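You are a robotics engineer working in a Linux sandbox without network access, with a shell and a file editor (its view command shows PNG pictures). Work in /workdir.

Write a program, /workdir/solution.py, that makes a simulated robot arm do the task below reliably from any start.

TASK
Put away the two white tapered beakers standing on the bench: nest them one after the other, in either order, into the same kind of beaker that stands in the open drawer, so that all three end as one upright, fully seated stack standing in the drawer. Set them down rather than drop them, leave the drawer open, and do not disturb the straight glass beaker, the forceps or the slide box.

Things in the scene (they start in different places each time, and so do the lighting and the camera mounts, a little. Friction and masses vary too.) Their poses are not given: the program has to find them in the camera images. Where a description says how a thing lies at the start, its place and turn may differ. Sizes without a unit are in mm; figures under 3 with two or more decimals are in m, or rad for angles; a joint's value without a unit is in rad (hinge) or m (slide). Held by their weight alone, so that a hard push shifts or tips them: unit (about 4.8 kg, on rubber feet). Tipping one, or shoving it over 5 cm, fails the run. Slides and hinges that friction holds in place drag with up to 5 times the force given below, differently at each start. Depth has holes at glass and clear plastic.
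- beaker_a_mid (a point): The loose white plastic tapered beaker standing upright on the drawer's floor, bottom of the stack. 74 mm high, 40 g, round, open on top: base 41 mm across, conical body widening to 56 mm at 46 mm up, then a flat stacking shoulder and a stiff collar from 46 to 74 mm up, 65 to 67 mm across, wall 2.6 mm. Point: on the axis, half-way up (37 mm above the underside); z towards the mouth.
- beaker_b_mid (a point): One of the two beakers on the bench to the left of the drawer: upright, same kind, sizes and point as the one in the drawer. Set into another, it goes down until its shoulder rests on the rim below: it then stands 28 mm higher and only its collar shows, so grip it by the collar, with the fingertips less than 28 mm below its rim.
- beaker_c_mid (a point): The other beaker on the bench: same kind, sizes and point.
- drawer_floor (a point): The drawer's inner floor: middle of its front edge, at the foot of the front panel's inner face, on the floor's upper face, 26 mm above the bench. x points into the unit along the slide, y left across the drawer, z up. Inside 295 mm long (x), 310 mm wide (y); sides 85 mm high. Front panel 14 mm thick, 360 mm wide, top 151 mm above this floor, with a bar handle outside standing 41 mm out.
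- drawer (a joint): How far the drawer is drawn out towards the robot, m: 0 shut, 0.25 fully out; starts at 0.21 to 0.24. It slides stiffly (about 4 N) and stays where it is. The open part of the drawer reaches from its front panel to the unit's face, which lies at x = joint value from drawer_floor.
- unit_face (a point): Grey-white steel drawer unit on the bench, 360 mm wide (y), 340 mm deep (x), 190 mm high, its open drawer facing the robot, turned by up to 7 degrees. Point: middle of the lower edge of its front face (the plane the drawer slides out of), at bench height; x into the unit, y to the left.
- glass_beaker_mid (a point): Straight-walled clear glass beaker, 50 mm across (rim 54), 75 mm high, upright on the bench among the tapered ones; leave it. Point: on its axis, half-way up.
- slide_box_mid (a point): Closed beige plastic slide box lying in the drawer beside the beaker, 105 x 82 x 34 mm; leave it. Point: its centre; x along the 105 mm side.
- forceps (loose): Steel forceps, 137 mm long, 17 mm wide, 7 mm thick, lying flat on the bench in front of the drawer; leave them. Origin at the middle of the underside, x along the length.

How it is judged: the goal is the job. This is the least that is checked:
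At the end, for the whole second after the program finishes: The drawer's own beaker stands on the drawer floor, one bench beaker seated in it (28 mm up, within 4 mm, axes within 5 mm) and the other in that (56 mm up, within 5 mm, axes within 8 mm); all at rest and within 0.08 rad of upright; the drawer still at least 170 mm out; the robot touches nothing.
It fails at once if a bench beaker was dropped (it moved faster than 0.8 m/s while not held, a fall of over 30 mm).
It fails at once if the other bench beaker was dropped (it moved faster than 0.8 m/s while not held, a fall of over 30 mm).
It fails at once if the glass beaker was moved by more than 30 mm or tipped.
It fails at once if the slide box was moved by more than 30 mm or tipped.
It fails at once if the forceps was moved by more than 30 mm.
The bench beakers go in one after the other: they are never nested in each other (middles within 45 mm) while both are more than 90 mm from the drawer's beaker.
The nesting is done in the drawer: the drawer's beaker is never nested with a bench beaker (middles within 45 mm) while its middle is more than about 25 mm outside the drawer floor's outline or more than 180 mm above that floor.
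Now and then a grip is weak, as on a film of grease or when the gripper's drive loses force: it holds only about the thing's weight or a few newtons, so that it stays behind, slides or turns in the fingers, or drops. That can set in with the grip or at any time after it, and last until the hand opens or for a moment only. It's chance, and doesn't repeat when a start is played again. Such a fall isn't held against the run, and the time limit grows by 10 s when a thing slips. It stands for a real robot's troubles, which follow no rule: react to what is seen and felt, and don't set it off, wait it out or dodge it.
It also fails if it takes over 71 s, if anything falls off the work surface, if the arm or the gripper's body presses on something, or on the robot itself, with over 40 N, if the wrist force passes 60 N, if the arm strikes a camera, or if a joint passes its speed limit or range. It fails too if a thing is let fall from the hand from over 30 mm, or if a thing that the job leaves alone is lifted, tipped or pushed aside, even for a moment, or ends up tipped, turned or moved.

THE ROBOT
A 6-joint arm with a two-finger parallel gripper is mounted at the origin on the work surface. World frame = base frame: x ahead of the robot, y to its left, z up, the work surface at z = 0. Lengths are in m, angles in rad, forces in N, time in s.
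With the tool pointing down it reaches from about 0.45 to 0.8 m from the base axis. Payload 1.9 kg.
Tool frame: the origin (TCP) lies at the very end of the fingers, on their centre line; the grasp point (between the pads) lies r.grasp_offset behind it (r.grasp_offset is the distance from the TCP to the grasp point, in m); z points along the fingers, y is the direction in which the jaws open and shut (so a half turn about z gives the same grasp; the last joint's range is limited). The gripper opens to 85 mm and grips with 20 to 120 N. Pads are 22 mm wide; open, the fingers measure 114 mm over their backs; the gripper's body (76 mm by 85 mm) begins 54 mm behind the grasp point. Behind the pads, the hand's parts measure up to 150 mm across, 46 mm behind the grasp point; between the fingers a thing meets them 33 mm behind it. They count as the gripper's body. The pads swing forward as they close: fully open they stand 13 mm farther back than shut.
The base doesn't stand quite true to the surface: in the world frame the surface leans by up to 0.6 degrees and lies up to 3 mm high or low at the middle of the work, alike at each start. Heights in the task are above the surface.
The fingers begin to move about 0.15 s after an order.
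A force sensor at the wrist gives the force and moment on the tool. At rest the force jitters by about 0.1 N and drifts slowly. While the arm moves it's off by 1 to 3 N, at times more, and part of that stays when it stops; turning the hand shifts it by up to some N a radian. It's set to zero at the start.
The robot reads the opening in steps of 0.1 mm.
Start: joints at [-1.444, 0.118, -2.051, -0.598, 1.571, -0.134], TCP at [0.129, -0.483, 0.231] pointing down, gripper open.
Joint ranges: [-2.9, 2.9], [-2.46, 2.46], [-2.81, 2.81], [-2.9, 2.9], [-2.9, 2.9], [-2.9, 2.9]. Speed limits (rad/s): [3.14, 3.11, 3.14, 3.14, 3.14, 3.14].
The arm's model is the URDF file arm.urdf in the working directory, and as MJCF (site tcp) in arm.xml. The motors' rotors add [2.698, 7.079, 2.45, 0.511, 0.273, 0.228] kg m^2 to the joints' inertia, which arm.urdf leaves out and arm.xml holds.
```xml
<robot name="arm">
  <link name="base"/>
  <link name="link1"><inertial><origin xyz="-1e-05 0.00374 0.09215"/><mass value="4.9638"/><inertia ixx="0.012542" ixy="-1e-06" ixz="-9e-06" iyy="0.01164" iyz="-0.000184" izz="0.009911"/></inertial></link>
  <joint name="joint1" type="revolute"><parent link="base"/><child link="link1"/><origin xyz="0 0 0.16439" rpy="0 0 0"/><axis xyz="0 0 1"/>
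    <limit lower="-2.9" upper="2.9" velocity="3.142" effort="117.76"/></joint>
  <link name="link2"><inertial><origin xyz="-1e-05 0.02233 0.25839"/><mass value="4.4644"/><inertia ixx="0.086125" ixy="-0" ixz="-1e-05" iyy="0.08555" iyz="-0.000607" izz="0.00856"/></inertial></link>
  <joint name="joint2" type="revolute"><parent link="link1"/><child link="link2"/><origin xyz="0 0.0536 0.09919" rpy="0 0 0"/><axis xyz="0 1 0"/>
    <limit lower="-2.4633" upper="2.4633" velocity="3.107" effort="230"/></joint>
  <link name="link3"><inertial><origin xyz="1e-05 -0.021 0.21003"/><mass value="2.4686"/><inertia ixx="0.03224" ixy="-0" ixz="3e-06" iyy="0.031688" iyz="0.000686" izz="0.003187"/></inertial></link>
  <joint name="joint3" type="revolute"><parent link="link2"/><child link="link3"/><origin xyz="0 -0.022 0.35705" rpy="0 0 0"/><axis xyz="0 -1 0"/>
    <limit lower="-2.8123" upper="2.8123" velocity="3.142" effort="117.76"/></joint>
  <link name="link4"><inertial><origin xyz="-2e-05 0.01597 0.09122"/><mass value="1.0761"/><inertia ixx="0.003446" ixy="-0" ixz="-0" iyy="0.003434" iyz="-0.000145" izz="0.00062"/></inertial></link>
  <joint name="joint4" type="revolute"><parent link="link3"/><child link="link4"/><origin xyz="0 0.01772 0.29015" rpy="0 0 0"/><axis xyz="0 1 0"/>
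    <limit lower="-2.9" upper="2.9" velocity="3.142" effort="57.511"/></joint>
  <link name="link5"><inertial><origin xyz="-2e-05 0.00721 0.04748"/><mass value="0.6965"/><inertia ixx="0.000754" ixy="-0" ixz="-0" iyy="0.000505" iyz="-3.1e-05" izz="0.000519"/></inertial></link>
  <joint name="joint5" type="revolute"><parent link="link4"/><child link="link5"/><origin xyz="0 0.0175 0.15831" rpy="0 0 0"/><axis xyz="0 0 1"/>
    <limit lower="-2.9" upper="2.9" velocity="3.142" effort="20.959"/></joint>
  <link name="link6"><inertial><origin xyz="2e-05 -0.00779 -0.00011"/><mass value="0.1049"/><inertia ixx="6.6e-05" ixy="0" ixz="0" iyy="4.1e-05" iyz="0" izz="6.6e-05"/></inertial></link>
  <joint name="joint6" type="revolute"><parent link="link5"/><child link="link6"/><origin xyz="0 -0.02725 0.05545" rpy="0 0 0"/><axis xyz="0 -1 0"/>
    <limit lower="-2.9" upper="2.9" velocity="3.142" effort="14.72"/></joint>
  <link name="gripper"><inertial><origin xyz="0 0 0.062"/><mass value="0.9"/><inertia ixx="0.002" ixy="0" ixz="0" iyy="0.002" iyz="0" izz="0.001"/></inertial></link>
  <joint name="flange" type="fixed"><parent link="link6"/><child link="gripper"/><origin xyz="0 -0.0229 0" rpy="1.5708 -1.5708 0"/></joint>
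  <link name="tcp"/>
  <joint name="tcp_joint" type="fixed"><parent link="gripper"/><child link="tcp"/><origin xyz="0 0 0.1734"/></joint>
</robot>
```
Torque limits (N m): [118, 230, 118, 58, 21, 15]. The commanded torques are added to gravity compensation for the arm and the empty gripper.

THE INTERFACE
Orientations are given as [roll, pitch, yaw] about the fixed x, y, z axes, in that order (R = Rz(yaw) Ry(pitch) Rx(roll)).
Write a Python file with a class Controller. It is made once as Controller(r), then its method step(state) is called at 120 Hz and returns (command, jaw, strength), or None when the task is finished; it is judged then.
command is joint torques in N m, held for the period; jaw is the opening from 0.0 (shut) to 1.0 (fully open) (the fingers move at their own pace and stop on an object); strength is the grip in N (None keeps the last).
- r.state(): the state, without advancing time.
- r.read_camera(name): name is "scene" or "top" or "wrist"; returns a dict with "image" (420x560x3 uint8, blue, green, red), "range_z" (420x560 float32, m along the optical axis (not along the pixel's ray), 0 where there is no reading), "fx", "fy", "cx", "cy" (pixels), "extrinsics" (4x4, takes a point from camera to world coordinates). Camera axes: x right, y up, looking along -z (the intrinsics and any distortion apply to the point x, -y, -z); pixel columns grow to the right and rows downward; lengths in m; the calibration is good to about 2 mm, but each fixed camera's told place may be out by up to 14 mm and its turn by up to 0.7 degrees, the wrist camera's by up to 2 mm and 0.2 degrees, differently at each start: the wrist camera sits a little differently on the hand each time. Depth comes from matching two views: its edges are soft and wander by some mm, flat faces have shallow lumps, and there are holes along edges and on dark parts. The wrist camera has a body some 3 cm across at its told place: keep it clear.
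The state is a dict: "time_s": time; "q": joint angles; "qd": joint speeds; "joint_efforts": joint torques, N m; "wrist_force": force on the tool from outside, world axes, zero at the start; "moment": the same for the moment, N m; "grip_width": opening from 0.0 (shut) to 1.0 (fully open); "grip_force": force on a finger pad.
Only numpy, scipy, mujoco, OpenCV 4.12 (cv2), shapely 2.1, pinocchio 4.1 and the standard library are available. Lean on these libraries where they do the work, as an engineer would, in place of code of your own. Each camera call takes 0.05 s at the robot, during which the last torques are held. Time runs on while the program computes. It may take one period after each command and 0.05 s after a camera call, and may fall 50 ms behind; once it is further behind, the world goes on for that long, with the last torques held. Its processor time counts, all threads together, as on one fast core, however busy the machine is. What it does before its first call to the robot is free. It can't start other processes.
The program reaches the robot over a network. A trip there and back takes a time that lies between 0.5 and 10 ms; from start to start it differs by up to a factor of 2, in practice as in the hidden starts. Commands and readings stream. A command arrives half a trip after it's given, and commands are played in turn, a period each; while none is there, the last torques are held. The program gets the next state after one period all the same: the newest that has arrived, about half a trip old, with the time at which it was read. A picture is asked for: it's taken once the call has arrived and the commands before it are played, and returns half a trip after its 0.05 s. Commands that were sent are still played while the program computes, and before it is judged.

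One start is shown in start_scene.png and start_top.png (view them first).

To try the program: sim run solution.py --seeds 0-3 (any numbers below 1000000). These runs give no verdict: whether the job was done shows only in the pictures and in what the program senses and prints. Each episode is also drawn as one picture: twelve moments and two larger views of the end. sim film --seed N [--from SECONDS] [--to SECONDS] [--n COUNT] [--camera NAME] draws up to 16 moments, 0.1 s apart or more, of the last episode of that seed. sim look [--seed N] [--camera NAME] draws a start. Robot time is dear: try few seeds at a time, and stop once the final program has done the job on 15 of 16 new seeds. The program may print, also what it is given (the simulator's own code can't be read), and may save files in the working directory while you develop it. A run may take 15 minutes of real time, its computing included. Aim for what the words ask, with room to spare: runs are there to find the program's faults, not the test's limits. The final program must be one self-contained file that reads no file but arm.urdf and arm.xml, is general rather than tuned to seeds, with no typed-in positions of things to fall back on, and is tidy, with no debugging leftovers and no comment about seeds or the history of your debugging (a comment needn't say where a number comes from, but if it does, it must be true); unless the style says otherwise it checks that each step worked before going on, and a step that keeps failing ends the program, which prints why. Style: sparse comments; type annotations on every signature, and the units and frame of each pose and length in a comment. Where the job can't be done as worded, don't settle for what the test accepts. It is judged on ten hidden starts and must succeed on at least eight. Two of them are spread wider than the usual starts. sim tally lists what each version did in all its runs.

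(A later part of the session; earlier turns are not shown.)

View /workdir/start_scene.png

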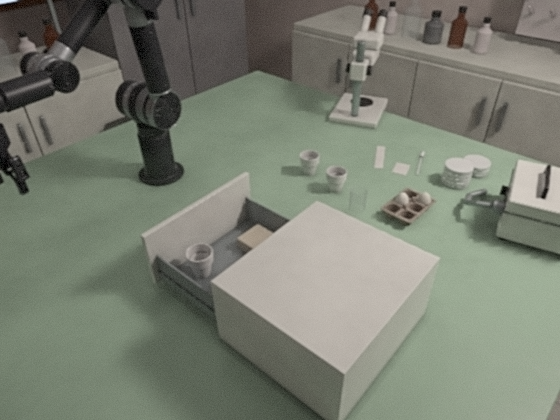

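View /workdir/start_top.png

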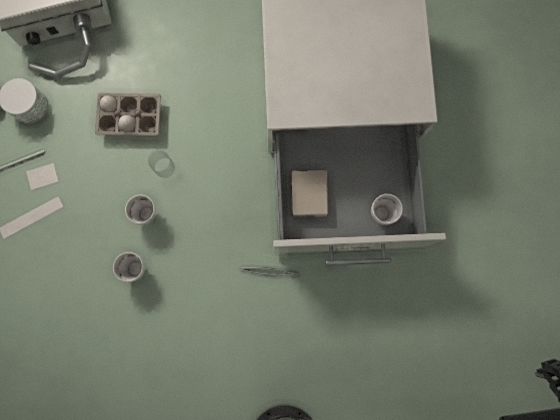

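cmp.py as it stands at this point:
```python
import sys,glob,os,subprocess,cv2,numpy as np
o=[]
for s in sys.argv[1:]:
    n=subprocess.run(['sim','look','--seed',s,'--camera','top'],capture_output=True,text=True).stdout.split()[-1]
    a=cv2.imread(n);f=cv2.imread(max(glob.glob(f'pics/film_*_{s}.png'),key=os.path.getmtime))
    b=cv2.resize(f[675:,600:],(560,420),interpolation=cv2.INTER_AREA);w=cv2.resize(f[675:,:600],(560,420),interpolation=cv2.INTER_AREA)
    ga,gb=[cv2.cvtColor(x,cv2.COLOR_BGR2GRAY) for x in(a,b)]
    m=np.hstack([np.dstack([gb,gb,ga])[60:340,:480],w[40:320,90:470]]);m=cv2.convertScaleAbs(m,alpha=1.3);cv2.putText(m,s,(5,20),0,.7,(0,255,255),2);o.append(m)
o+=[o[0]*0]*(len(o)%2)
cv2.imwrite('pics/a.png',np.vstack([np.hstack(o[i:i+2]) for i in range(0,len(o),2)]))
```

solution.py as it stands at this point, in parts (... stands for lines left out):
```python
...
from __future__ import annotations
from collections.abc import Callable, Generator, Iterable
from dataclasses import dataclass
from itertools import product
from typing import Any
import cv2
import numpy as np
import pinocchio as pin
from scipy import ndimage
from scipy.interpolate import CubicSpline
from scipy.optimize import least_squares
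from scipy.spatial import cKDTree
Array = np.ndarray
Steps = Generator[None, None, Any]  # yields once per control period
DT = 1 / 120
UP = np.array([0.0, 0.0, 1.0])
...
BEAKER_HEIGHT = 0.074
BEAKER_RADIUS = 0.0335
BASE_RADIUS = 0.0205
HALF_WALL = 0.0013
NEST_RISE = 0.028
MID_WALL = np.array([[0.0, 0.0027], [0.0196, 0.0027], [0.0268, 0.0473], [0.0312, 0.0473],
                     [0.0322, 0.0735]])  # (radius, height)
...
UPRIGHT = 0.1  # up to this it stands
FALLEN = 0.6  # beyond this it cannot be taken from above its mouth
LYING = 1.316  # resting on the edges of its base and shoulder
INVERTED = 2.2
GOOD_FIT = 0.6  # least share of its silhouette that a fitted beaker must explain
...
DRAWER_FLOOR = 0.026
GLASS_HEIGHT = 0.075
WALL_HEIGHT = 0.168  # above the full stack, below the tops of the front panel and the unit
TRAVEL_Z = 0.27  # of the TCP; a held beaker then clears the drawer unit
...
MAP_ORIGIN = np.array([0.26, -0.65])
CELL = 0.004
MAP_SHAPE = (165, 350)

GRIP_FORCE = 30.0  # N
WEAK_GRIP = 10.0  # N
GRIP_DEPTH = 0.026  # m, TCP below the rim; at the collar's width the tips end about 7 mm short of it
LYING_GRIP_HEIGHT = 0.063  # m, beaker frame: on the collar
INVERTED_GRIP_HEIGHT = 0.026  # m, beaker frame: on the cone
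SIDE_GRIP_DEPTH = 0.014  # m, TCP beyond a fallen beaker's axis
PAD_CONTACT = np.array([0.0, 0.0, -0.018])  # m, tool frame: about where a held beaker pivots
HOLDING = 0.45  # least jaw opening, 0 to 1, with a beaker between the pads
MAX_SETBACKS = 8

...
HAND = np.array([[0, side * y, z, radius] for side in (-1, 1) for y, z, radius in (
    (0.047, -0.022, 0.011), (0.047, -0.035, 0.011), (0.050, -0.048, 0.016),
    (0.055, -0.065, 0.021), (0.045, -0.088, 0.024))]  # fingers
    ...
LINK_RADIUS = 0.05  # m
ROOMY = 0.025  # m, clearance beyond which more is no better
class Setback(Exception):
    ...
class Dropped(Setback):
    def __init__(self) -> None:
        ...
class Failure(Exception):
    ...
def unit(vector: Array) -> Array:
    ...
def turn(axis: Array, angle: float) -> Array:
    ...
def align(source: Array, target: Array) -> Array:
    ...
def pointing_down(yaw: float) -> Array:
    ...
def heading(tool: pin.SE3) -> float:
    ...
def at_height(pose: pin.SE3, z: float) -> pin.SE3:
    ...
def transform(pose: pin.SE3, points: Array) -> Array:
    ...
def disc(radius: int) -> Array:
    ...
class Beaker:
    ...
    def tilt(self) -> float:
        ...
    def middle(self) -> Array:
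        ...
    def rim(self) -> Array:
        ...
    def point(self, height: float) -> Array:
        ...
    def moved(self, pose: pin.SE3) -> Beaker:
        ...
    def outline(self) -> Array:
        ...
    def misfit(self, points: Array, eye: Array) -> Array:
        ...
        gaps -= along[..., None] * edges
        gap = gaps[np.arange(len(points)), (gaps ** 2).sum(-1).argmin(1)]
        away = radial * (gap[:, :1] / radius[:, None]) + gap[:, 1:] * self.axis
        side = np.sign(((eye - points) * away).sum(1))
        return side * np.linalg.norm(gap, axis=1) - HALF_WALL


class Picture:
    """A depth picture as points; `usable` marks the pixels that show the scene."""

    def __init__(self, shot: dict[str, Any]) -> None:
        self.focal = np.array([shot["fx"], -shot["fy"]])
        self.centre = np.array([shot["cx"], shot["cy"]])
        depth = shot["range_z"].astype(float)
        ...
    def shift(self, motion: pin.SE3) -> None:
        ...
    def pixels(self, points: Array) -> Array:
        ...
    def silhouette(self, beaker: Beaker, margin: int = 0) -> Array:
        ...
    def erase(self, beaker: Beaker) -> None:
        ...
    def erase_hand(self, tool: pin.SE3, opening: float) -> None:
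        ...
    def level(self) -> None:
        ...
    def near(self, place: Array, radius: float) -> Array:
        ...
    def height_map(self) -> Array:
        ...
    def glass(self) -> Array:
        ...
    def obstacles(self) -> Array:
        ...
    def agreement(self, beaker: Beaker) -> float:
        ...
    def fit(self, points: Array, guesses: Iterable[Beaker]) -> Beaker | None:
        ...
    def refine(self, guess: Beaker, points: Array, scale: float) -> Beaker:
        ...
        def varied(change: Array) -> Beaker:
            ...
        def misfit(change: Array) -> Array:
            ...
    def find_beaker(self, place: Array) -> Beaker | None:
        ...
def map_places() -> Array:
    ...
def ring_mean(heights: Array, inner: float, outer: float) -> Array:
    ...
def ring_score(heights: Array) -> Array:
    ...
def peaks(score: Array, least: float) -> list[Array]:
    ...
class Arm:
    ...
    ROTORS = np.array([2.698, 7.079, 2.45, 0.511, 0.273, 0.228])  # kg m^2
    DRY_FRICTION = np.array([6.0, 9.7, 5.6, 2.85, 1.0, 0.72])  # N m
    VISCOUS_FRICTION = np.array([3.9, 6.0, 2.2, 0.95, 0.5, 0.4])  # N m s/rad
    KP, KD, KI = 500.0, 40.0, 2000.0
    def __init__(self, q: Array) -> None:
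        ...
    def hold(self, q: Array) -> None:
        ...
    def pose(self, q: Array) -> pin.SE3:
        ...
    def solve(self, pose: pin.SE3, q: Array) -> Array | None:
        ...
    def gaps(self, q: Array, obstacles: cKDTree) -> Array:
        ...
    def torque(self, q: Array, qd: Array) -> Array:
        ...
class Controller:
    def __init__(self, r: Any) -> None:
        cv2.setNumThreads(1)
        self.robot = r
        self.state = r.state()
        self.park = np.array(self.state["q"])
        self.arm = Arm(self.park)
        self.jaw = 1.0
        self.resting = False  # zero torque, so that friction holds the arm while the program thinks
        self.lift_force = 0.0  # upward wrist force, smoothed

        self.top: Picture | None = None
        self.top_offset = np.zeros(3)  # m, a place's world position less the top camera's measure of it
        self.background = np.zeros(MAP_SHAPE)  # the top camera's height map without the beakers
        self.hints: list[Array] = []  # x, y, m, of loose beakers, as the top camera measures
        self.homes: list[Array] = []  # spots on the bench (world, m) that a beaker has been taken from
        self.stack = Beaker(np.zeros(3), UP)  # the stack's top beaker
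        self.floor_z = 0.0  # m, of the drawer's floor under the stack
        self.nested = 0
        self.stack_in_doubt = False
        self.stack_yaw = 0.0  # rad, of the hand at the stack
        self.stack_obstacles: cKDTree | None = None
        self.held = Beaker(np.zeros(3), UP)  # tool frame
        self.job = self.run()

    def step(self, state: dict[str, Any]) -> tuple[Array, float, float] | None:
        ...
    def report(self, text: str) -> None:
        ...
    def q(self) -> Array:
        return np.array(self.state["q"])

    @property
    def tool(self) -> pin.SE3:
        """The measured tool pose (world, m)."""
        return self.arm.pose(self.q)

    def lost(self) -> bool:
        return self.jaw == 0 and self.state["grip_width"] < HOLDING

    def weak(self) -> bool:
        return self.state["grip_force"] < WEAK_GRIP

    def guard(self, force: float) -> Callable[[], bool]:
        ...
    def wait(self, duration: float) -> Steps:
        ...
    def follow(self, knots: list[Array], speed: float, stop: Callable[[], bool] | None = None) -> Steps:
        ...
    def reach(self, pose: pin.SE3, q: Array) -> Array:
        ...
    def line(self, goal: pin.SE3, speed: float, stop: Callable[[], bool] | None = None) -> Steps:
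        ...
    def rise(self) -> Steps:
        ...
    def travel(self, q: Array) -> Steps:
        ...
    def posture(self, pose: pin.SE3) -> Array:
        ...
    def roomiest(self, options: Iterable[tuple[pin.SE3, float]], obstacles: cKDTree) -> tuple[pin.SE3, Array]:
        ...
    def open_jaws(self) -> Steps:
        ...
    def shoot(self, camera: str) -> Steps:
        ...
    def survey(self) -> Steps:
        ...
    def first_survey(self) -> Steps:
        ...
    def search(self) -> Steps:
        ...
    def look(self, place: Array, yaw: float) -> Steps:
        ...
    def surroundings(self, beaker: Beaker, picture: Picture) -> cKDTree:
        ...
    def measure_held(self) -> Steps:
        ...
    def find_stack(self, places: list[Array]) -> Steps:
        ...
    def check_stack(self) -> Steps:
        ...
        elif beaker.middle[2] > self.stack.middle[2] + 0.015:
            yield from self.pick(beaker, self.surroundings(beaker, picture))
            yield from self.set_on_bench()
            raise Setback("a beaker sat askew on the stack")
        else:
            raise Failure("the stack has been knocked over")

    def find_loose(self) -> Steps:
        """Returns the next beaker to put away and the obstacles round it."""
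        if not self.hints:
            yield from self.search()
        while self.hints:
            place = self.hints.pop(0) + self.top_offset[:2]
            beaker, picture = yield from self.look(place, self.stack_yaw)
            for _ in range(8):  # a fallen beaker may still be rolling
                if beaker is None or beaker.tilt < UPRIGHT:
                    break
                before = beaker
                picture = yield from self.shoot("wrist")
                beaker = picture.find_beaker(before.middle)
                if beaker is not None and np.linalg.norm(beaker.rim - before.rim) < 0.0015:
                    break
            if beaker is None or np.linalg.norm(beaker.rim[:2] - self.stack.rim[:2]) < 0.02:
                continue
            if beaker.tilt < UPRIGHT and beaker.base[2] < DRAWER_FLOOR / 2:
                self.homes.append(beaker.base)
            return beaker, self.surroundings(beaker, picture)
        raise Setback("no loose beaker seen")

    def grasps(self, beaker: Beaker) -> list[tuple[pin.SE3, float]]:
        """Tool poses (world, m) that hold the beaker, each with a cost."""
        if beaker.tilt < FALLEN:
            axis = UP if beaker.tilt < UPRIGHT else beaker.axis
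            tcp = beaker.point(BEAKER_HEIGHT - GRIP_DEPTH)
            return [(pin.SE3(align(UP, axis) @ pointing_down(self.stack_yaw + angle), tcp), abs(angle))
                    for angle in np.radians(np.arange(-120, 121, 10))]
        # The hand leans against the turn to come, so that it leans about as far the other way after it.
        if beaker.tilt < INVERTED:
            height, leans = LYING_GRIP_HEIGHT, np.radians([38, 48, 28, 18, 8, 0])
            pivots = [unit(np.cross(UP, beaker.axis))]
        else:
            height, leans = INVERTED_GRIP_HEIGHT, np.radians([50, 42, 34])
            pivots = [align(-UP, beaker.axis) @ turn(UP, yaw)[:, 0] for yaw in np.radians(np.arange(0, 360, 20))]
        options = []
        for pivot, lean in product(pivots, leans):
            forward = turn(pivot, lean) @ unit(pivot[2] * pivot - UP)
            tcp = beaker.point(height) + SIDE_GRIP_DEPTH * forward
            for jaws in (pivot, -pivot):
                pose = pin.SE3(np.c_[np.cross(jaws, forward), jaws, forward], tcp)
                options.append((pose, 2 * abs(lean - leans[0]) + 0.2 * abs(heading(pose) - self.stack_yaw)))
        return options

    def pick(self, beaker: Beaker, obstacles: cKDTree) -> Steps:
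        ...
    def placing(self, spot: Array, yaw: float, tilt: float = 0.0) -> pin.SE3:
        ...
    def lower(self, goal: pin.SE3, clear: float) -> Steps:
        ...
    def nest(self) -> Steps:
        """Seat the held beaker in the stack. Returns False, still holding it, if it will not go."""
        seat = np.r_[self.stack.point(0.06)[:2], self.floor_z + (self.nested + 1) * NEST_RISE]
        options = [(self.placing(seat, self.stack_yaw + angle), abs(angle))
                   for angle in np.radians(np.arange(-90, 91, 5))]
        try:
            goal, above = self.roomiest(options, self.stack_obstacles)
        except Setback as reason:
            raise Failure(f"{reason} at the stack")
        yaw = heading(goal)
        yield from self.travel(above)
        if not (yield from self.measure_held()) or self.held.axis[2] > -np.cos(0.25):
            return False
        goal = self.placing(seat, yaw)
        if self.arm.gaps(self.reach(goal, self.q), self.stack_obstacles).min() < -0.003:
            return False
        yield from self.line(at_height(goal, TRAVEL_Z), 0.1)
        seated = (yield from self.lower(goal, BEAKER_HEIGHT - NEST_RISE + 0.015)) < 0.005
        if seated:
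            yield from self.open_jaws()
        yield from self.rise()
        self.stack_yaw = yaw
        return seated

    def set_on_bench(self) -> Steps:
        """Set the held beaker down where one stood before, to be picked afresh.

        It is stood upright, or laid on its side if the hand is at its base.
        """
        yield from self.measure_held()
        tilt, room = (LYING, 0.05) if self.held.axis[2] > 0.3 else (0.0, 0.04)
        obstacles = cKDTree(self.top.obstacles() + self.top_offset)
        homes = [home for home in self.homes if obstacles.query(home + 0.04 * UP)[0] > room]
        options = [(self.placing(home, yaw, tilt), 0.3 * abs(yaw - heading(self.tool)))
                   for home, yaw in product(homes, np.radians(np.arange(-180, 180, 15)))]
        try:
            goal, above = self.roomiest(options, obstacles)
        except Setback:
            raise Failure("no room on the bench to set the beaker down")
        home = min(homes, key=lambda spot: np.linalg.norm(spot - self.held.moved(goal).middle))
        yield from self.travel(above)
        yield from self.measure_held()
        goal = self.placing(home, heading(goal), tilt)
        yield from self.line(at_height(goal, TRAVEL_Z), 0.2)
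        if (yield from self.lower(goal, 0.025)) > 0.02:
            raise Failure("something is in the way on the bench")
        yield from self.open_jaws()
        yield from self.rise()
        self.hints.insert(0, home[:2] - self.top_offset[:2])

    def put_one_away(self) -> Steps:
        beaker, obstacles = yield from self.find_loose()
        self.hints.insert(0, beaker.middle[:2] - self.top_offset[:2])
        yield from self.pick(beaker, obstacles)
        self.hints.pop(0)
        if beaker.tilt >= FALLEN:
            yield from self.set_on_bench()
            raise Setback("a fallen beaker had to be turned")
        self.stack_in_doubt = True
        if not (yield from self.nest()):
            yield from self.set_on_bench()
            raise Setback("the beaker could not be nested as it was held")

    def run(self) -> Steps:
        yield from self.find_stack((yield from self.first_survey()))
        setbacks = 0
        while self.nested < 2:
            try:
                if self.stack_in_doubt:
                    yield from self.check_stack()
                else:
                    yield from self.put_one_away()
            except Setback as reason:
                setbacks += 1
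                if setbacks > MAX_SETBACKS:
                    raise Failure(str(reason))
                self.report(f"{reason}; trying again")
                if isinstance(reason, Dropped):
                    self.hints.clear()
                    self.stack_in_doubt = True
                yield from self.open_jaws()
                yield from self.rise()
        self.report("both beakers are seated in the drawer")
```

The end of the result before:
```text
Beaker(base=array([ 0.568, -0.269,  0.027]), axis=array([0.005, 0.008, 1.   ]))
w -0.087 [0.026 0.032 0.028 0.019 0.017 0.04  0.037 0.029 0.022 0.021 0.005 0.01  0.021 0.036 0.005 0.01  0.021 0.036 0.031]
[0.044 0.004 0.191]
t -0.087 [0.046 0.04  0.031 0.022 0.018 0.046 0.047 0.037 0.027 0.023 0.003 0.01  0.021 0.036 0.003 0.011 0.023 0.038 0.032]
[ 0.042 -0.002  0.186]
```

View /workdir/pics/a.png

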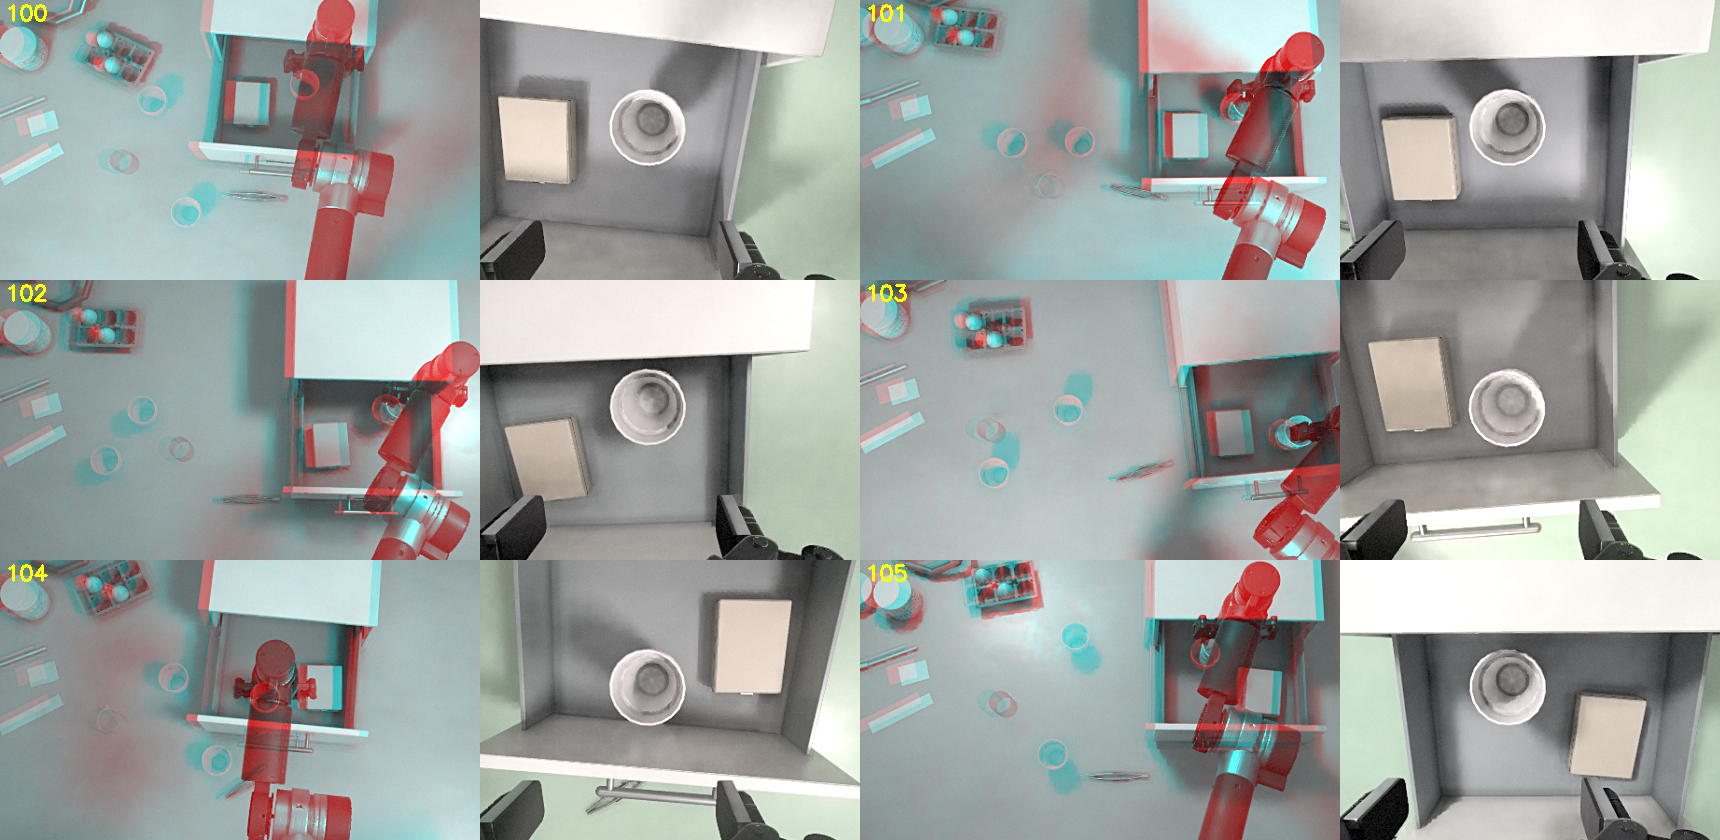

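```bash
cd /workdir; python - <<'E'
s=open('solution.py').read()
def rep(a,b):
    global s
    assert s.count(a)==1,(s.count(a),a)
    s=s.replace(a,b)
def between(a,b,new):
    global s
    i=s.index(a);j=s.index(b,i);s=s[:i]+new+s[j:]
rep('''LYING_GRIP_HEIGHT =''','''WALL_LEAN = 0.18  # rad, of the hand away from a wall close to the stack
LYING_GRIP_HEIGHT =''')
rep('''class Picture:''','''def collar_grip(beaker: Beaker, yaw: float, lean: float) -> pin.SE3:
    """The tool pose (world, m) that holds a collar from above, leaning about the jaws' direction."""
    rotation = align(UP, beaker.axis) @ pointing_down(yaw) @ pin.rpy.rpyToMatrix(0.0, lean, 0.0)
    contact = beaker.point(BEAKER_HEIGHT - GRIP_DEPTH - PAD_CONTACT[2])
    return pin.SE3(rotation, contact - rotation @ PAD_CONTACT)


class Picture:''')
rep('''        self.stack_obstacles: cKDTree''','''        self.stack_lean = 0.0  # rad, likewise
        self.stack_obstacles: cKDTree''')
rep('''    def lost(self)''','''    @property
    def seat(self) -> Array:
        """Where the next beaker's underside belongs (world, m)."""
        return np.r_[self.stack.point(0.06)[:2], self.floor_z + (self.nested + 1) * NEST_RISE]

    def lost(self)''')
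rep('''    def find_loose(''','''    def plan_seating(self) -> None:
        """Choose how the hand is turned and leant at the stack, for the most room in the drawer."""
        options = [(collar_grip(Beaker(self.seat, UP), self.stack_yaw + angle, lean), abs(angle) + 10 * abs(lean))
                   for angle, lean in product(np.radians(np.arange(-90, 91, 5)), (0.0, WALL_LEAN, -WALL_LEAN))]
        try:
            pose, _ = self.roomiest(options, self.stack_obstacles)
        except Setback as reason:
            raise Failure(f"{reason} at the stack") from reason
        self.stack_yaw, self.stack_lean = heading(pose), float(np.arcsin(pose.rotation[2, 0]))

    def find_loose(''')
between('''            axis = UP if beaker.tilt < UPRIGHT else beaker.axis''','''        # The hand leans against''','''            if beaker.tilt < UPRIGHT:
                beaker = Beaker(beaker.rim - BEAKER_HEIGHT * UP, UP)
            return [(collar_grip(beaker, self.stack_yaw + angle, self.stack_lean), abs(angle))
                    for angle in np.radians(np.arange(-120, 121, 10))]
''')
between('''        seat = np.r_[self.stack.point(0.06)''','''        if self.arm.gaps(self.reach(goal''','''        above = at_height(self.placing(self.seat, self.stack_yaw), TRAVEL_Z)
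        yield from self.travel(self.reach(above, self.posture(above)))
        if not (yield from self.measure_held()) or self.held.axis[2] > -np.cos(0.4):
            return False
        goal = self.placing(self.seat, self.stack_yaw)
''')
rep('''        self.stack_yaw = yaw
''','')
rep('''    def put_one_away(self) -> Steps:
''','''    def put_one_away(self) -> Steps:
        self.plan_seating()
''')
rep('''        except Setback:
            raise Failure("no room on the bench to set the beaker down")''','''        except Setback as reason:
            raise Failure("no room on the bench to set the beaker down") from reason''')
rep("raise Failure(str(reason))","raise Failure(str(reason)) from reason")
open('solution.py','w').write(s)
E
awk 'length>120' solution.py; cat solution.py devtail.py > dev.py; sim run dev.py --seeds 102 | sed 's/Beaker(base=array//; s/axis=array//'
(cat solution.py devtail.py; sed 's/TRIG/p[2]>.09/' droptail.py) > drop.py;  sim run drop.py --seeds 10 | sed 's/Beaker(base=array//; s/axis=array//'
```

```text
seed 102: ran (28.4 s, 0.38 s of it while the program computed)
  peaks (forces smoothed over 0.04 s; joint_speed as a share of its limit): {'wrist_N': 20.08, 'joint_speed': 0.49}
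  printed:
      1.5 s  look [ 0.584 -0.262] -> ([ 0.5679, -0.2695,  0.0266]), ([0.0046, 0.0077, 1.    ])) 0.92
      1.5 s  room rpy [ 3.1416 -0.18    0.    ] gap 0.015
      3.1 s  look [0.5843 0.2991] -> ([ 0.5851,  0.2945, -0.0015]), ([0.0023, 0.0158, 0.9999])) 0.91
      3.1 s  room rpy [ 3.1416 -0.18    0.    ] gap 0.043
      6.2 s  held True ([-0.0118,  0.0002,  0.0477]), ([ 0.1851,  0.0049, -0.9827])) w=65.4 f=33.6
      9.7 s  held True ([-0.0118,  0.0004,  0.0477]), ([ 0.1865,  0.0015, -0.9824])) w=65.4 f=33.6
     12.4 s  held True ([-0.0124,  0.0007,  0.0476]), ([ 0.1951, -0.0028, -0.9808])) w=65.4 f=34.0
     12.4 s  lower 7.786093367218028e-05 err [ 0.0003 -0.0001  0.    ]
     14.2 s  look [ 0.5683 -0.2689] -> ([ 0.5673, -0.2691,  0.0546]), ([0.0139, 0.0021, 0.9999])) 0.93
     14.2 s  1 nested: top beaker 28.0 mm up, tilted 0.014 rad
     14.2 s  room rpy [ 3.1416 -0.18    0.    ] gap 0.024
     15.9 s  look [0.4683 0.3831] -> ([ 0.4689,  0.3766, -0.0016]), ([0.0055, 0.0104, 0.9999])) 0.92
     15.9 s  room rpy [ 3.1416 -0.18    0.    ] gap 0.053
     19.0 s  held True ([-0.0121,  0.0005,  0.0478]), ([ 0.1905,  0.0003, -0.9817])) w=66.0 f=33.5
     22.8 s  held True ([-0.0118,  0.0005,  0.0479]), ([ 0.1862, -0.001 , -0.9825])) w=66.0 f=33.5
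     25.4 s  held True ([-0.0123,  0.0006,  0.0477]), ([ 0.1943, -0.0011, -0.9809])) w=66.0 f=34.0
     25.4 s  lower -1.8359989750083017e-05 err [ 0.0003 -0.0003 -0.0001]
     27.0 s  look [ 0.5683 -0.2689] -> ([ 0.5675, -0.2692,  0.0825]), ([ 0.009 , -0.0015,  1.    ])) 0.94
     27.0 s  2 nested: top beaker 55.9 mm up, tilted 0.009 rad
     27.0 s  both beakers are seated in the drawer
    data/r17992202643.pk
seed 102 drawn, picture: /workdir/pics/film_26_102.png
1 run
seed 10: ran (51.48 s, 0.68 s of it while the program computed)
  peaks (forces smoothed over 0.04 s; joint_speed as a share of its limit): {'wrist_N': 19.19, 'joint_speed': 0.6}
  printed:
      1.7 s  look [ 0.672 -0.198] -> ([ 0.6716, -0.1952,  0.0252]), ([-0.0045,  0.0001,  1.    ])) 0.93
      1.7 s  room rpy [ 3.1416 -0.18    0.    ] gap 0.022
      3.4 s  look [0.4753 0.4328] -> ([ 0.4709,  0.4278, -0.0032]), ([-0.0119, -0.0046,  0.9999])) 0.91
      3.4 s  room rpy [ 3.1416 -0.18    0.    ] gap 0.055
      6.5 s  held True ([-0.0118, -0.0008,  0.0468]), ([ 0.1854,  0.0016, -0.9827])) w=65.3 f=33.4
      6.9 s  HARNESS drop at [0.4733 0.4274 0.0917]
      7.7 s  the beaker slipped out of the hand; trying again
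     10.7 s  look [ 0.6713 -0.1952] -> ([ 0.6718, -0.1956,  0.0251]), ([-0.008 ,  0.0057,  1.    ])) 0.93
     10.7 s  0 nested: top beaker -0.0 mm up, tilted 0.010 rad
     10.7 s  room rpy [ 3.1416 -0.18    0.    ] gap 0.022
     15.1 s  look [0.5633 0.4648] -> ([0.5142, 0.443 , 0.0152]), ([0.9242, 0.2908, 0.2476])) 0.85
     15.4 s  room rpy [3.1416 0.1396 0.302 ] gap 0.028
     18.7 s  held True ([-0.0579, -0.    ,  0.009 ]), ([ 0.9265, -0.0101, -0.3763])) w=66.0 f=33.6
     20.2 s  held True ([-0.0578,  0.0001,  0.0089]), ([ 0.9266, -0.0108, -0.3758])) w=66.0 f=33.6
     20.2 s  room rpy [-3.1129 -1.1854 -0.5429] gap 0.026
     22.1 s  held True ([-0.0578,  0.0002,  0.0086]), ([ 0.9282, -0.0133, -0.372 ])) w=66.0 f=33.6
     24.6 s  held True ([-0.0578,  0.0004,  0.0088]), ([ 0.9269, -0.0159, -0.3749])) w=66.0 f=33.7
     24.6 s  lower 0.00133115792686226 err [ 0.0002 -0.      0.0015]
     25.9 s  a fallen beaker had to be turned; trying again
     25.9 s  room rpy [ 3.1416 -0.18    0.    ] gap 0.022
     27.2 s  look [0.4709 0.4278] -> ([ 0.4687,  0.429 , -0.0032]), ([ 0.0026, -0.0019,  1.    ])) 0.93
     27.2 s  room rpy [ 3.1416 -0.18    0.    ] gap 0.056
     30.2 s  held True ([-0.0122, -0.0007,  0.0467]), ([ 0.1849,  0.0007, -0.9827])) w=65.7 f=33.5
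     34.0 s  held True ([-0.0122, -0.0007,  0.0466]), ([ 0.1844,  0.0005, -0.9828])) w=65.7 f=33.5
     36.8 s  held True ([-0.0126, -0.0009,  0.0466]), ([ 0.1899,  0.0038, -0.9818])) w=65.7 f=33.9
     36.8 s  lower 0.0006357768402066033 err [ 0.0003 -0.0001  0.0007]
     38.5 s  look [ 0.6712 -0.1951] -> ([ 0.6716, -0.1951,  0.0532]), ([0.0023, 0.0024, 1.    ])) 0.93
     38.5 s  1 nested: top beaker 28.1 mm up, tilted 0.003 rad
     38.5 s  room rpy [ 3.1416 -0.18    0.    ] gap 0.028
     39.9 s  look [0.6393 0.1968] -> ([ 0.6287,  0.1827, -0.0025]), ([0.0046, 0.0088, 1.    ])) 0.92
     39.9 s  room rpy [ 3.1416 -0.18    0.    ] gap 0.056
     43.0 s  held True ([-0.0121, -0.0009,  0.0464]), ([ 0.1896,  0.0035, -0.9819])) w=64.1 f=33.8
     45.8 s  held True ([-0.0119, -0.0007,  0.0464]), ([ 0.1869, -0.0008, -0.9824])) w=64.1 f=33.8
     48.4 s  held True ([-0.0125, -0.001 ,  0.0463]), ([ 0.1952,  0.0061, -0.9807])) w=64.1 f=34.3
     48.4 s  lower 0.0005883212437456375 err [ 0.0003 -0.0001  0.0006]
     50.0 s  look [ 0.6717 -0.195 ] -> ([ 0.672 , -0.1946,  0.0813]), ([ 0.0046, -0.0028,  1.    ])) 0.94
     50.0 s  2 nested: top beaker 56.1 mm up, tilted 0.005 rad
     50.0 s  both beakers are seated in the drawer
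    data/r17992204176.pk
seed 10 drawn, picture: /workdir/pics/film_27_10.png
1 run
```

```bash
cd /workdir; sim run solution.py --seeds 200-207 | grep -v -e drawn -e printed; python cmp.py 200 201 202 203 204 205 206 207
```

View /workdir/pics/a.png

```text
seed 200: ran (26.42 s, 0.1 s of it while the program computed)
  peaks (forces smoothed over 0.04 s; joint_speed as a share of its limit): {'wrist_N': 24.01, 'joint_speed': 0.51}
     14.0 s  1 nested: top beaker 27.9 mm up, tilted 0.006 rad
     25.0 s  2 nested: top beaker 55.9 mm up, tilted 0.010 rad
     25.0 s  both beakers are seated in the drawer
seed 201: ran (25.92 s, 0.27 s of it while the program computed)
  peaks (forces smoothed over 0.04 s; joint_speed as a share of its limit): {'wrist_N': 23.39, 'joint_speed': 0.48}
     13.5 s  1 nested: top beaker 27.8 mm up, tilted 0.012 rad
     24.5 s  2 nested: top beaker 55.7 mm up, tilted 0.013 rad
     24.5 s  both beakers are seated in the drawer
seed 202: ran (40.13 s, 0.15 s of it while the program computed)
  peaks (forces smoothed over 0.04 s; joint_speed as a share of its limit): {'wrist_N': 22.84, 'joint_speed': 0.51}
      6.5 s  the grip weakened, so the beaker was put back; trying again
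     19.0 s  1 nested: top beaker 28.0 mm up, tilted 0.011 rad
     26.4 s  the grip weakened, so the beaker was put back; trying again
     38.7 s  2 nested: top beaker 56.1 mm up, tilted 0.010 rad
     38.7 s  both beakers are seated in the drawer
seed 203: ran (27.28 s, 0.1 s of it while the program computed)
  peaks (forces smoothed over 0.04 s; joint_speed as a share of its limit): {'wrist_N': 20.56, 'joint_speed': 0.45}
     14.0 s  1 nested: top beaker 28.1 mm up, tilted 0.004 rad
     25.9 s  2 nested: top beaker 56.2 mm up, tilted 0.009 rad
     25.9 s  both beakers are seated in the drawer
seed 204: ran (27.24 s, 0.35 s of it while the program computed)
  peaks (forces smoothed over 0.04 s; joint_speed as a share of its limit): {'wrist_N': 22.12, 'joint_speed': 0.62}
     14.2 s  1 nested: top beaker 28.0 mm up, tilted 0.010 rad
     25.8 s  2 nested: top beaker 55.9 mm up, tilted 0.004 rad
     25.8 s  both beakers are seated in the drawer
seed 205: ran (26.26 s, 0.23 s of it while the program computed)
  peaks (forces smoothed over 0.04 s; joint_speed as a share of its limit): {'wrist_N': 25.43, 'joint_speed': 0.59}
     13.8 s  1 nested: top beaker 27.9 mm up, tilted 0.009 rad
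     24.9 s  2 nested: top beaker 55.7 mm up, tilted 0.004 rad
     24.9 s  both beakers are seated in the drawer
seed 206: ran (26.08 s, 0.28 s of it while the program computed)
  peaks (forces smoothed over 0.04 s; joint_speed as a share of its limit): {'wrist_N': 23.29, 'joint_speed': 0.49}
     13.1 s  1 nested: top beaker 28.3 mm up, tilted 0.015 rad
     24.7 s  2 nested: top beaker 56.3 mm up, tilted 0.008 rad
     24.7 s  both beakers are seated in the drawer
seed 207: ran (25.98 s, 0.28 s of it while the program computed)
  peaks (forces smoothed over 0.04 s; joint_speed as a share of its limit): {'wrist_N': 25.04, 'joint_speed': 0.54}
     13.2 s  1 nested: top beaker 27.9 mm up, tilted 0.016 rad
     24.6 s  2 nested: top beaker 55.9 mm up, tilted 0.014 rad
     24.6 s  both beakers are seated in the drawer
8 run
```

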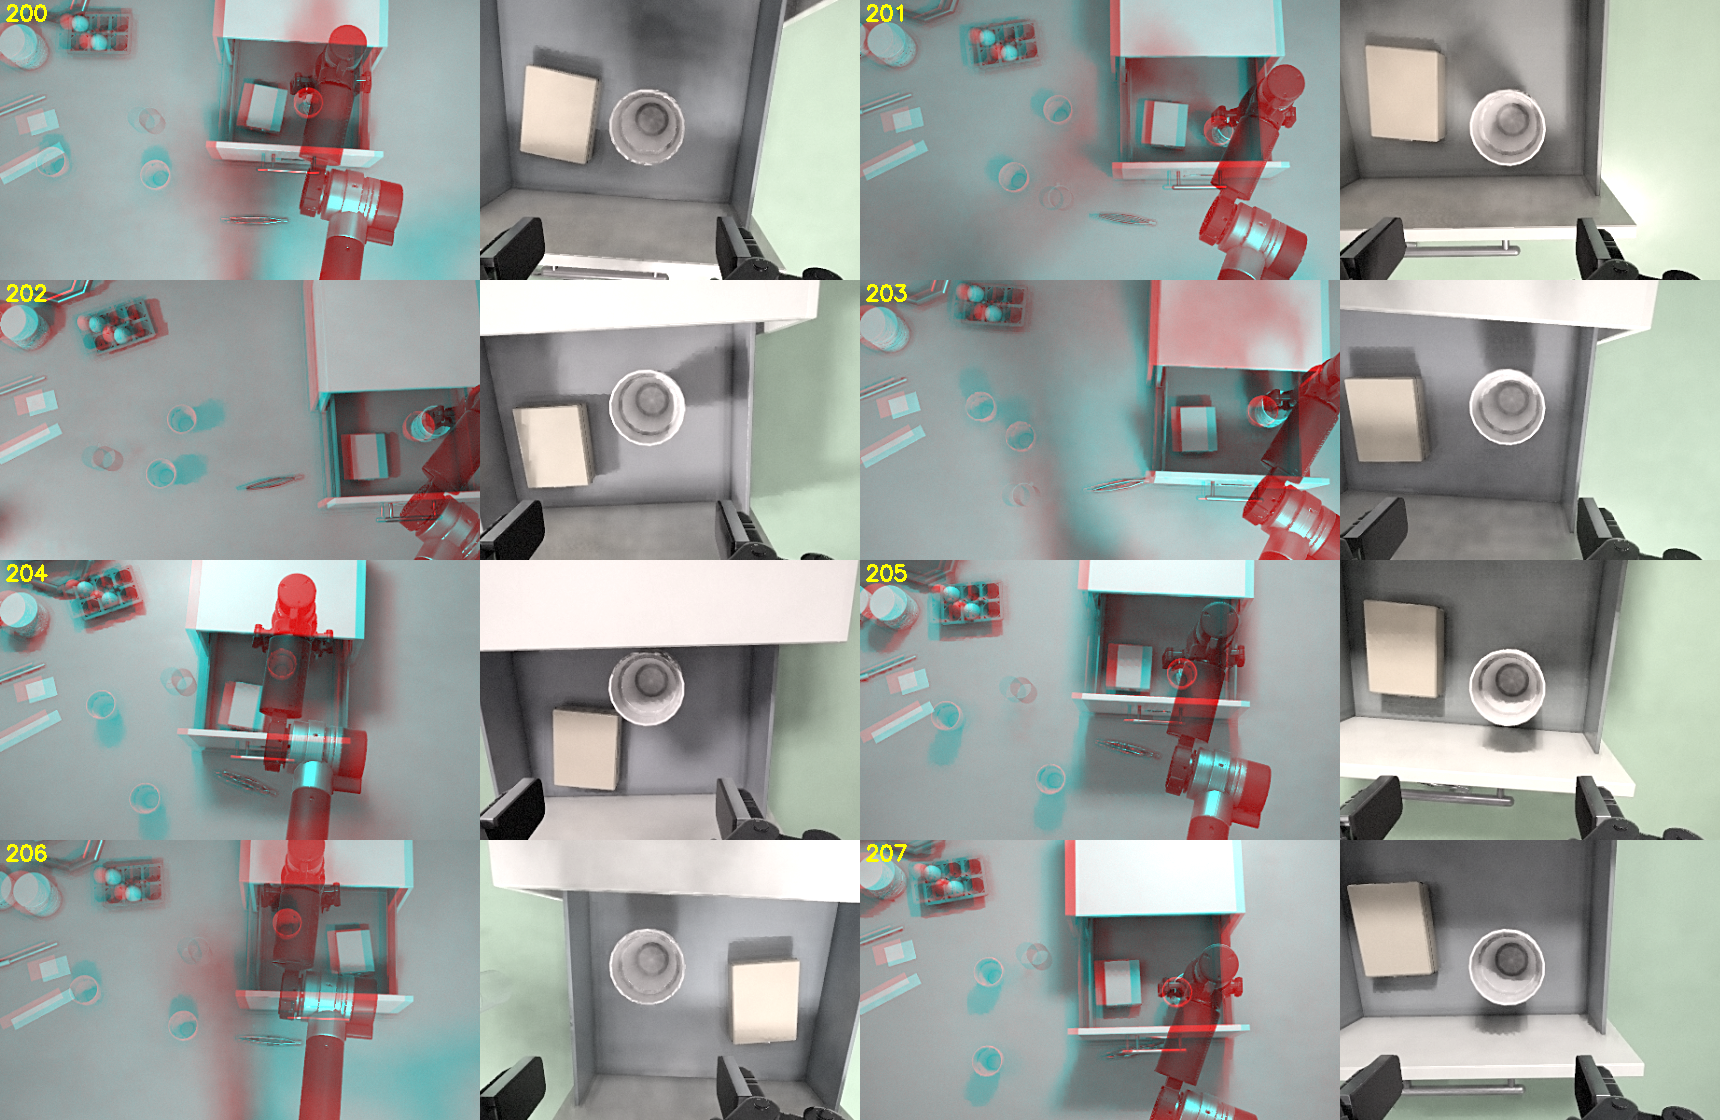

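```bash
cd /workdir; sim run solution.py --seeds 208-215 | grep -v -e drawn -e printed; python cmp.py 208 209 210 211 212 213 214 215
```

View /workdir/pics/a.png

```text
seed 208: ran (27.63 s, 0.22 s of it while the program computed)
  peaks (forces smoothed over 0.04 s; joint_speed as a share of its limit): {'wrist_N': 21.34, 'joint_speed': 0.64}
     13.1 s  1 nested: top beaker 28.1 mm up, tilted 0.008 rad
     26.2 s  2 nested: top beaker 56.0 mm up, tilted 0.004 rad
     26.2 s  both beakers are seated in the drawer
seed 209: ran (25.95 s, 0.11 s of it while the program computed)
  peaks (forces smoothed over 0.04 s; joint_speed as a share of its limit): {'wrist_N': 23.66, 'joint_speed': 0.45}
     13.0 s  1 nested: top beaker 27.9 mm up, tilted 0.008 rad
     24.5 s  2 nested: top beaker 55.8 mm up, tilted 0.006 rad
     24.5 s  both beakers are seated in the drawer
seed 210: ran (25.86 s, 0.07 s of it while the program computed)
  peaks (forces smoothed over 0.04 s; joint_speed as a share of its limit): {'wrist_N': 20.5, 'joint_speed': 0.45}
     13.3 s  1 nested: top beaker 28.0 mm up, tilted 0.006 rad
     24.5 s  2 nested: top beaker 55.9 mm up, tilted 0.006 rad
     24.5 s  both beakers are seated in the drawer
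seed 211: ran (25.88 s, 0.53 s of it while the program computed)
  peaks (forces smoothed over 0.04 s; joint_speed as a share of its limit): {'wrist_N': 21.21, 'joint_speed': 0.63}
     13.7 s  1 nested: top beaker 28.0 mm up, tilted 0.009 rad
     24.5 s  2 nested: top beaker 55.9 mm up, tilted 0.003 rad
     24.5 s  both beakers are seated in the drawer
seed 212: ran (30.74 s, 0.23 s of it while the program computed)
  peaks (forces smoothed over 0.04 s; joint_speed as a share of its limit): {'wrist_N': 22.51, 'joint_speed': 0.52}
     13.7 s  1 nested: top beaker 27.9 mm up, tilted 0.004 rad
     17.7 s  the grip is not firm; trying again
     29.4 s  2 nested: top beaker 55.8 mm up, tilted 0.010 rad
     29.4 s  both beakers are seated in the drawer
seed 213: ran (26.46 s, 0.05 s of it while the program computed)
  peaks (forces smoothed over 0.04 s; joint_speed as a share of its limit): {'wrist_N': 23.85, 'joint_speed': 0.5}
     13.8 s  1 nested: top beaker 27.8 mm up, tilted 0.015 rad
     25.1 s  2 nested: top beaker 55.8 mm up, tilted 0.011 rad
     25.1 s  both beakers are seated in the drawer
seed 214: ran (30.67 s, 0.18 s of it while the program computed)
  peaks (forces smoothed over 0.04 s; joint_speed as a share of its limit): {'wrist_N': 21.42, 'joint_speed': 0.48}
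      5.7 s  the grip is not firm; trying again
     18.1 s  1 nested: top beaker 28.2 mm up, tilted 0.008 rad
     29.3 s  2 nested: top beaker 56.2 mm up, tilted 0.010 rad
     29.3 s  both beakers are seated in the drawer
seed 215: ran (28.64 s, 0.68 s of it while the program computed)
  peaks (forces smoothed over 0.04 s; joint_speed as a share of its limit): {'wrist_N': 22.45, 'joint_speed': 0.55}
     15.2 s  1 nested: top beaker 27.9 mm up, tilted 0.017 rad
     27.2 s  2 nested: top beaker 55.9 mm up, tilted 0.015 rad
     27.2 s  both beakers are seated in the drawer
8 run
```

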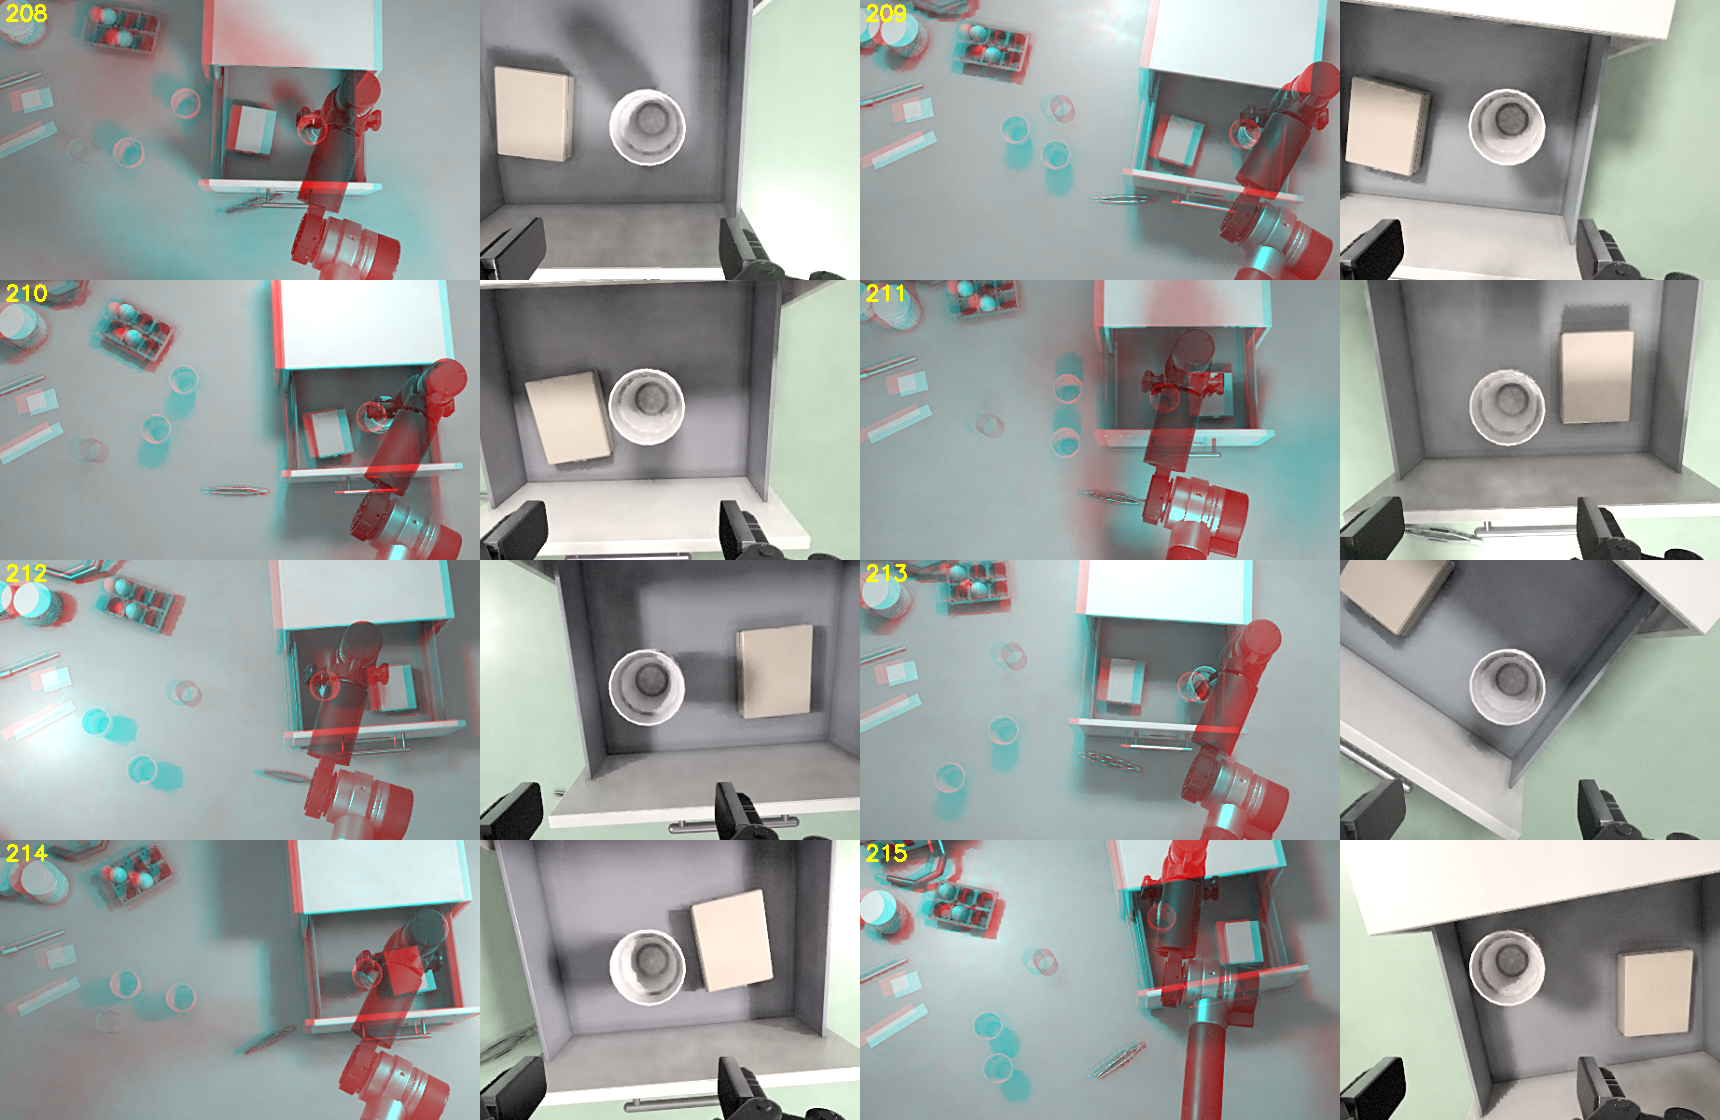

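```bash
cd /workdir; sim tally; sed -n 1,85p solution.py; grep -n -i -E "seed|debug|pickle|open\(" solution.py; python - <<'E'
import ast
t=ast.parse(open('/workdir/solution.py').read())
print([f.name for f in ast.walk(t) if isinstance(f,ast.FunctionDef) and (f.returns is None or any(a.annotation is None and a.arg!='self' for a in f.args.args))])
E
mkdir -p dev && mv probe.py v.py v2.py t?.py lg.py cmp.py dev.py devtail.py drop.py droptail.py data dev/; ls
```

```text
versions 1-1: 2 runs
version 2, dev.py: 2 runs, on seeds 0-1; peak wrist force 22 N, highest fall 0 mm, largest shift of a thing to be left alone 0 mm
version 3, dev.py: 6 runs, on seeds 2-7; peak wrist force 26 N, highest fall 0 mm, largest shift of a thing to be left alone 0 mm
version 4, drop.py: 2 runs, on seeds 2-3; peak wrist force 25 N, highest fall 160 mm, largest shift of a thing to be left alone 0 mm
version 5, drop.py: 1 runs, on seeds 3; peak wrist force 23 N, highest fall 191 mm, largest shift of a thing to be left alone 0 mm
version 6, drop.py: 2 runs, on seeds 8-9; peak wrist force 25 N, highest fall 120 mm, largest shift of a thing to be left alone 1 mm
version 7, drop.py: 2 runs, on seeds 1-2; peak wrist force 20 N, highest fall 131 mm, largest shift of a thing to be left alone 0 mm
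version 8, drop.py: 1 runs, on seeds 10; peak wrist force 19 N, highest fall 0 mm, largest shift of a thing to be left alone 0 mm
version 9, solution.py: 6 runs, on seeds 100-105; peak wrist force 26 N, highest fall 0 mm, largest shift of a thing to be left alone 0 mm
version 10, dev.py: 1 runs, on seeds 102; peak wrist force 22 N, highest fall 0 mm, largest shift of a thing to be left alone 0 mm
version 11, dev.py: 1 runs, on seeds 102; peak wrist force 20 N, highest fall 0 mm, largest shift of a thing to be left alone 0 mm
version 12, drop.py: 1 runs, on seeds 10; peak wrist force 19 N, highest fall 63 mm, largest shift of a thing to be left alone 0 mm
version 13, solution.py as it stands: 16 runs, on seeds 200-215; peak wrist force 25 N, highest fall 0 mm, largest shift of a thing to be left alone 0 mm
"""Nest the two bench beakers into the one standing in the open drawer.

The top camera says roughly where things are; the wrist camera measures each beaker, on the
bench, in the hand and in the stack, by fitting its profile to the depth points.

Lengths are in m, angles in rad, forces in N and times in s. Points, directions and poses are
in the world frame unless a comment says otherwise.
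"""
from __future__ import annotations

from collections.abc import Callable, Generator, Iterable
from dataclasses import dataclass
from itertools import product
from typing import Any

import cv2
import numpy as np
import pinocchio as pin
from scipy import ndimage
from scipy.interpolate import CubicSpline
from scipy.optimize import least_squares
from scipy.spatial import cKDTree

Array = np.ndarray
Steps = Generator[None, None, Any]  # yields once per control period

DT = 1 / 120
UP = np.array([0.0, 0.0, 1.0])

# Beaker frame, m: heights from the underside, radii from the axis.
BEAKER_HEIGHT = 0.074
BEAKER_RADIUS = 0.0335
BASE_RADIUS = 0.0205
HALF_WALL = 0.0013
NEST_RISE = 0.028
MID_WALL = np.array([[0.0, 0.0027], [0.0196, 0.0027], [0.0268, 0.0473], [0.0312, 0.0473],
                     [0.0322, 0.0735]])  # (radius, height)

# Tilts of a beaker's axis from the vertical, rad.
UPRIGHT = 0.1  # up to this it stands
FALLEN = 0.6  # beyond this it cannot be taken from above its mouth
LYING = 1.316  # resting on the edges of its base and shoulder
INVERTED = 2.2

GOOD_FIT = 0.6  # least share of its silhouette that a fitted beaker must explain

# Heights above the bench, m.
DRAWER_FLOOR = 0.026
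GLASS_HEIGHT = 0.075
WALL_HEIGHT = 0.168  # above the full stack, below the tops of the front panel and the unit
TRAVEL_Z = 0.27  # of the TCP; a held beaker then clears the drawer unit

# Height maps: world x, y of the first cell, and cell size, m; rows run along x.
MAP_ORIGIN = np.array([0.26, -0.65])
CELL = 0.004
MAP_SHAPE = (165, 350)

GRIP_FORCE = 30.0  # N
WEAK_GRIP = 10.0  # N
GRIP_DEPTH = 0.026  # m, TCP below the rim; at the collar's width the tips end about 7 mm short of it
WALL_LEAN = 0.18  # rad, of the hand away from a wall close to the stack
LYING_GRIP_HEIGHT = 0.063  # m, beaker frame: on the collar
INVERTED_GRIP_HEIGHT = 0.026  # m, beaker frame: on the cone
SIDE_GRIP_DEPTH = 0.014  # m, TCP beyond a fallen beaker's axis
PAD_CONTACT = np.array([0.0, 0.0, -0.018])  # m, tool frame: about where a held beaker pivots
HOLDING = 0.45  # least jaw opening, 0 to 1, with a beaker between the pads
MAX_SETBACKS = 8

# The open hand as spheres: x, y, z in the tool frame and radius, m.
HAND = np.array([[0, side * y, z, radius] for side in (-1, 1) for y, z, radius in (
    (0.047, -0.022, 0.011), (0.047, -0.035, 0.011), (0.050, -0.048, 0.016),
    (0.055, -0.065, 0.021), (0.045, -0.088, 0.024))]  # fingers
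    + [[0, y, z, 0.039] for y in (-0.005, 0.005) for z in (-0.09, -0.11, -0.13, -0.15)]  # body
    + [[0.073, 0.020, -0.143, 0.022]])  # camera
LINK_RADIUS = 0.05  # m
ROOMY = 0.025  # m, clearance beyond which more is no better


class Setback(Exception):
    """A step did not work, and the job can go on from a new look."""


class Dropped(Setback):
    def __init__(self) -> None:
        super().__init__("the beaker slipped out of the hand")
[]
arm.urdf
arm.xml
dev
pics
solution.py
start_scene.png
start_top.png
```

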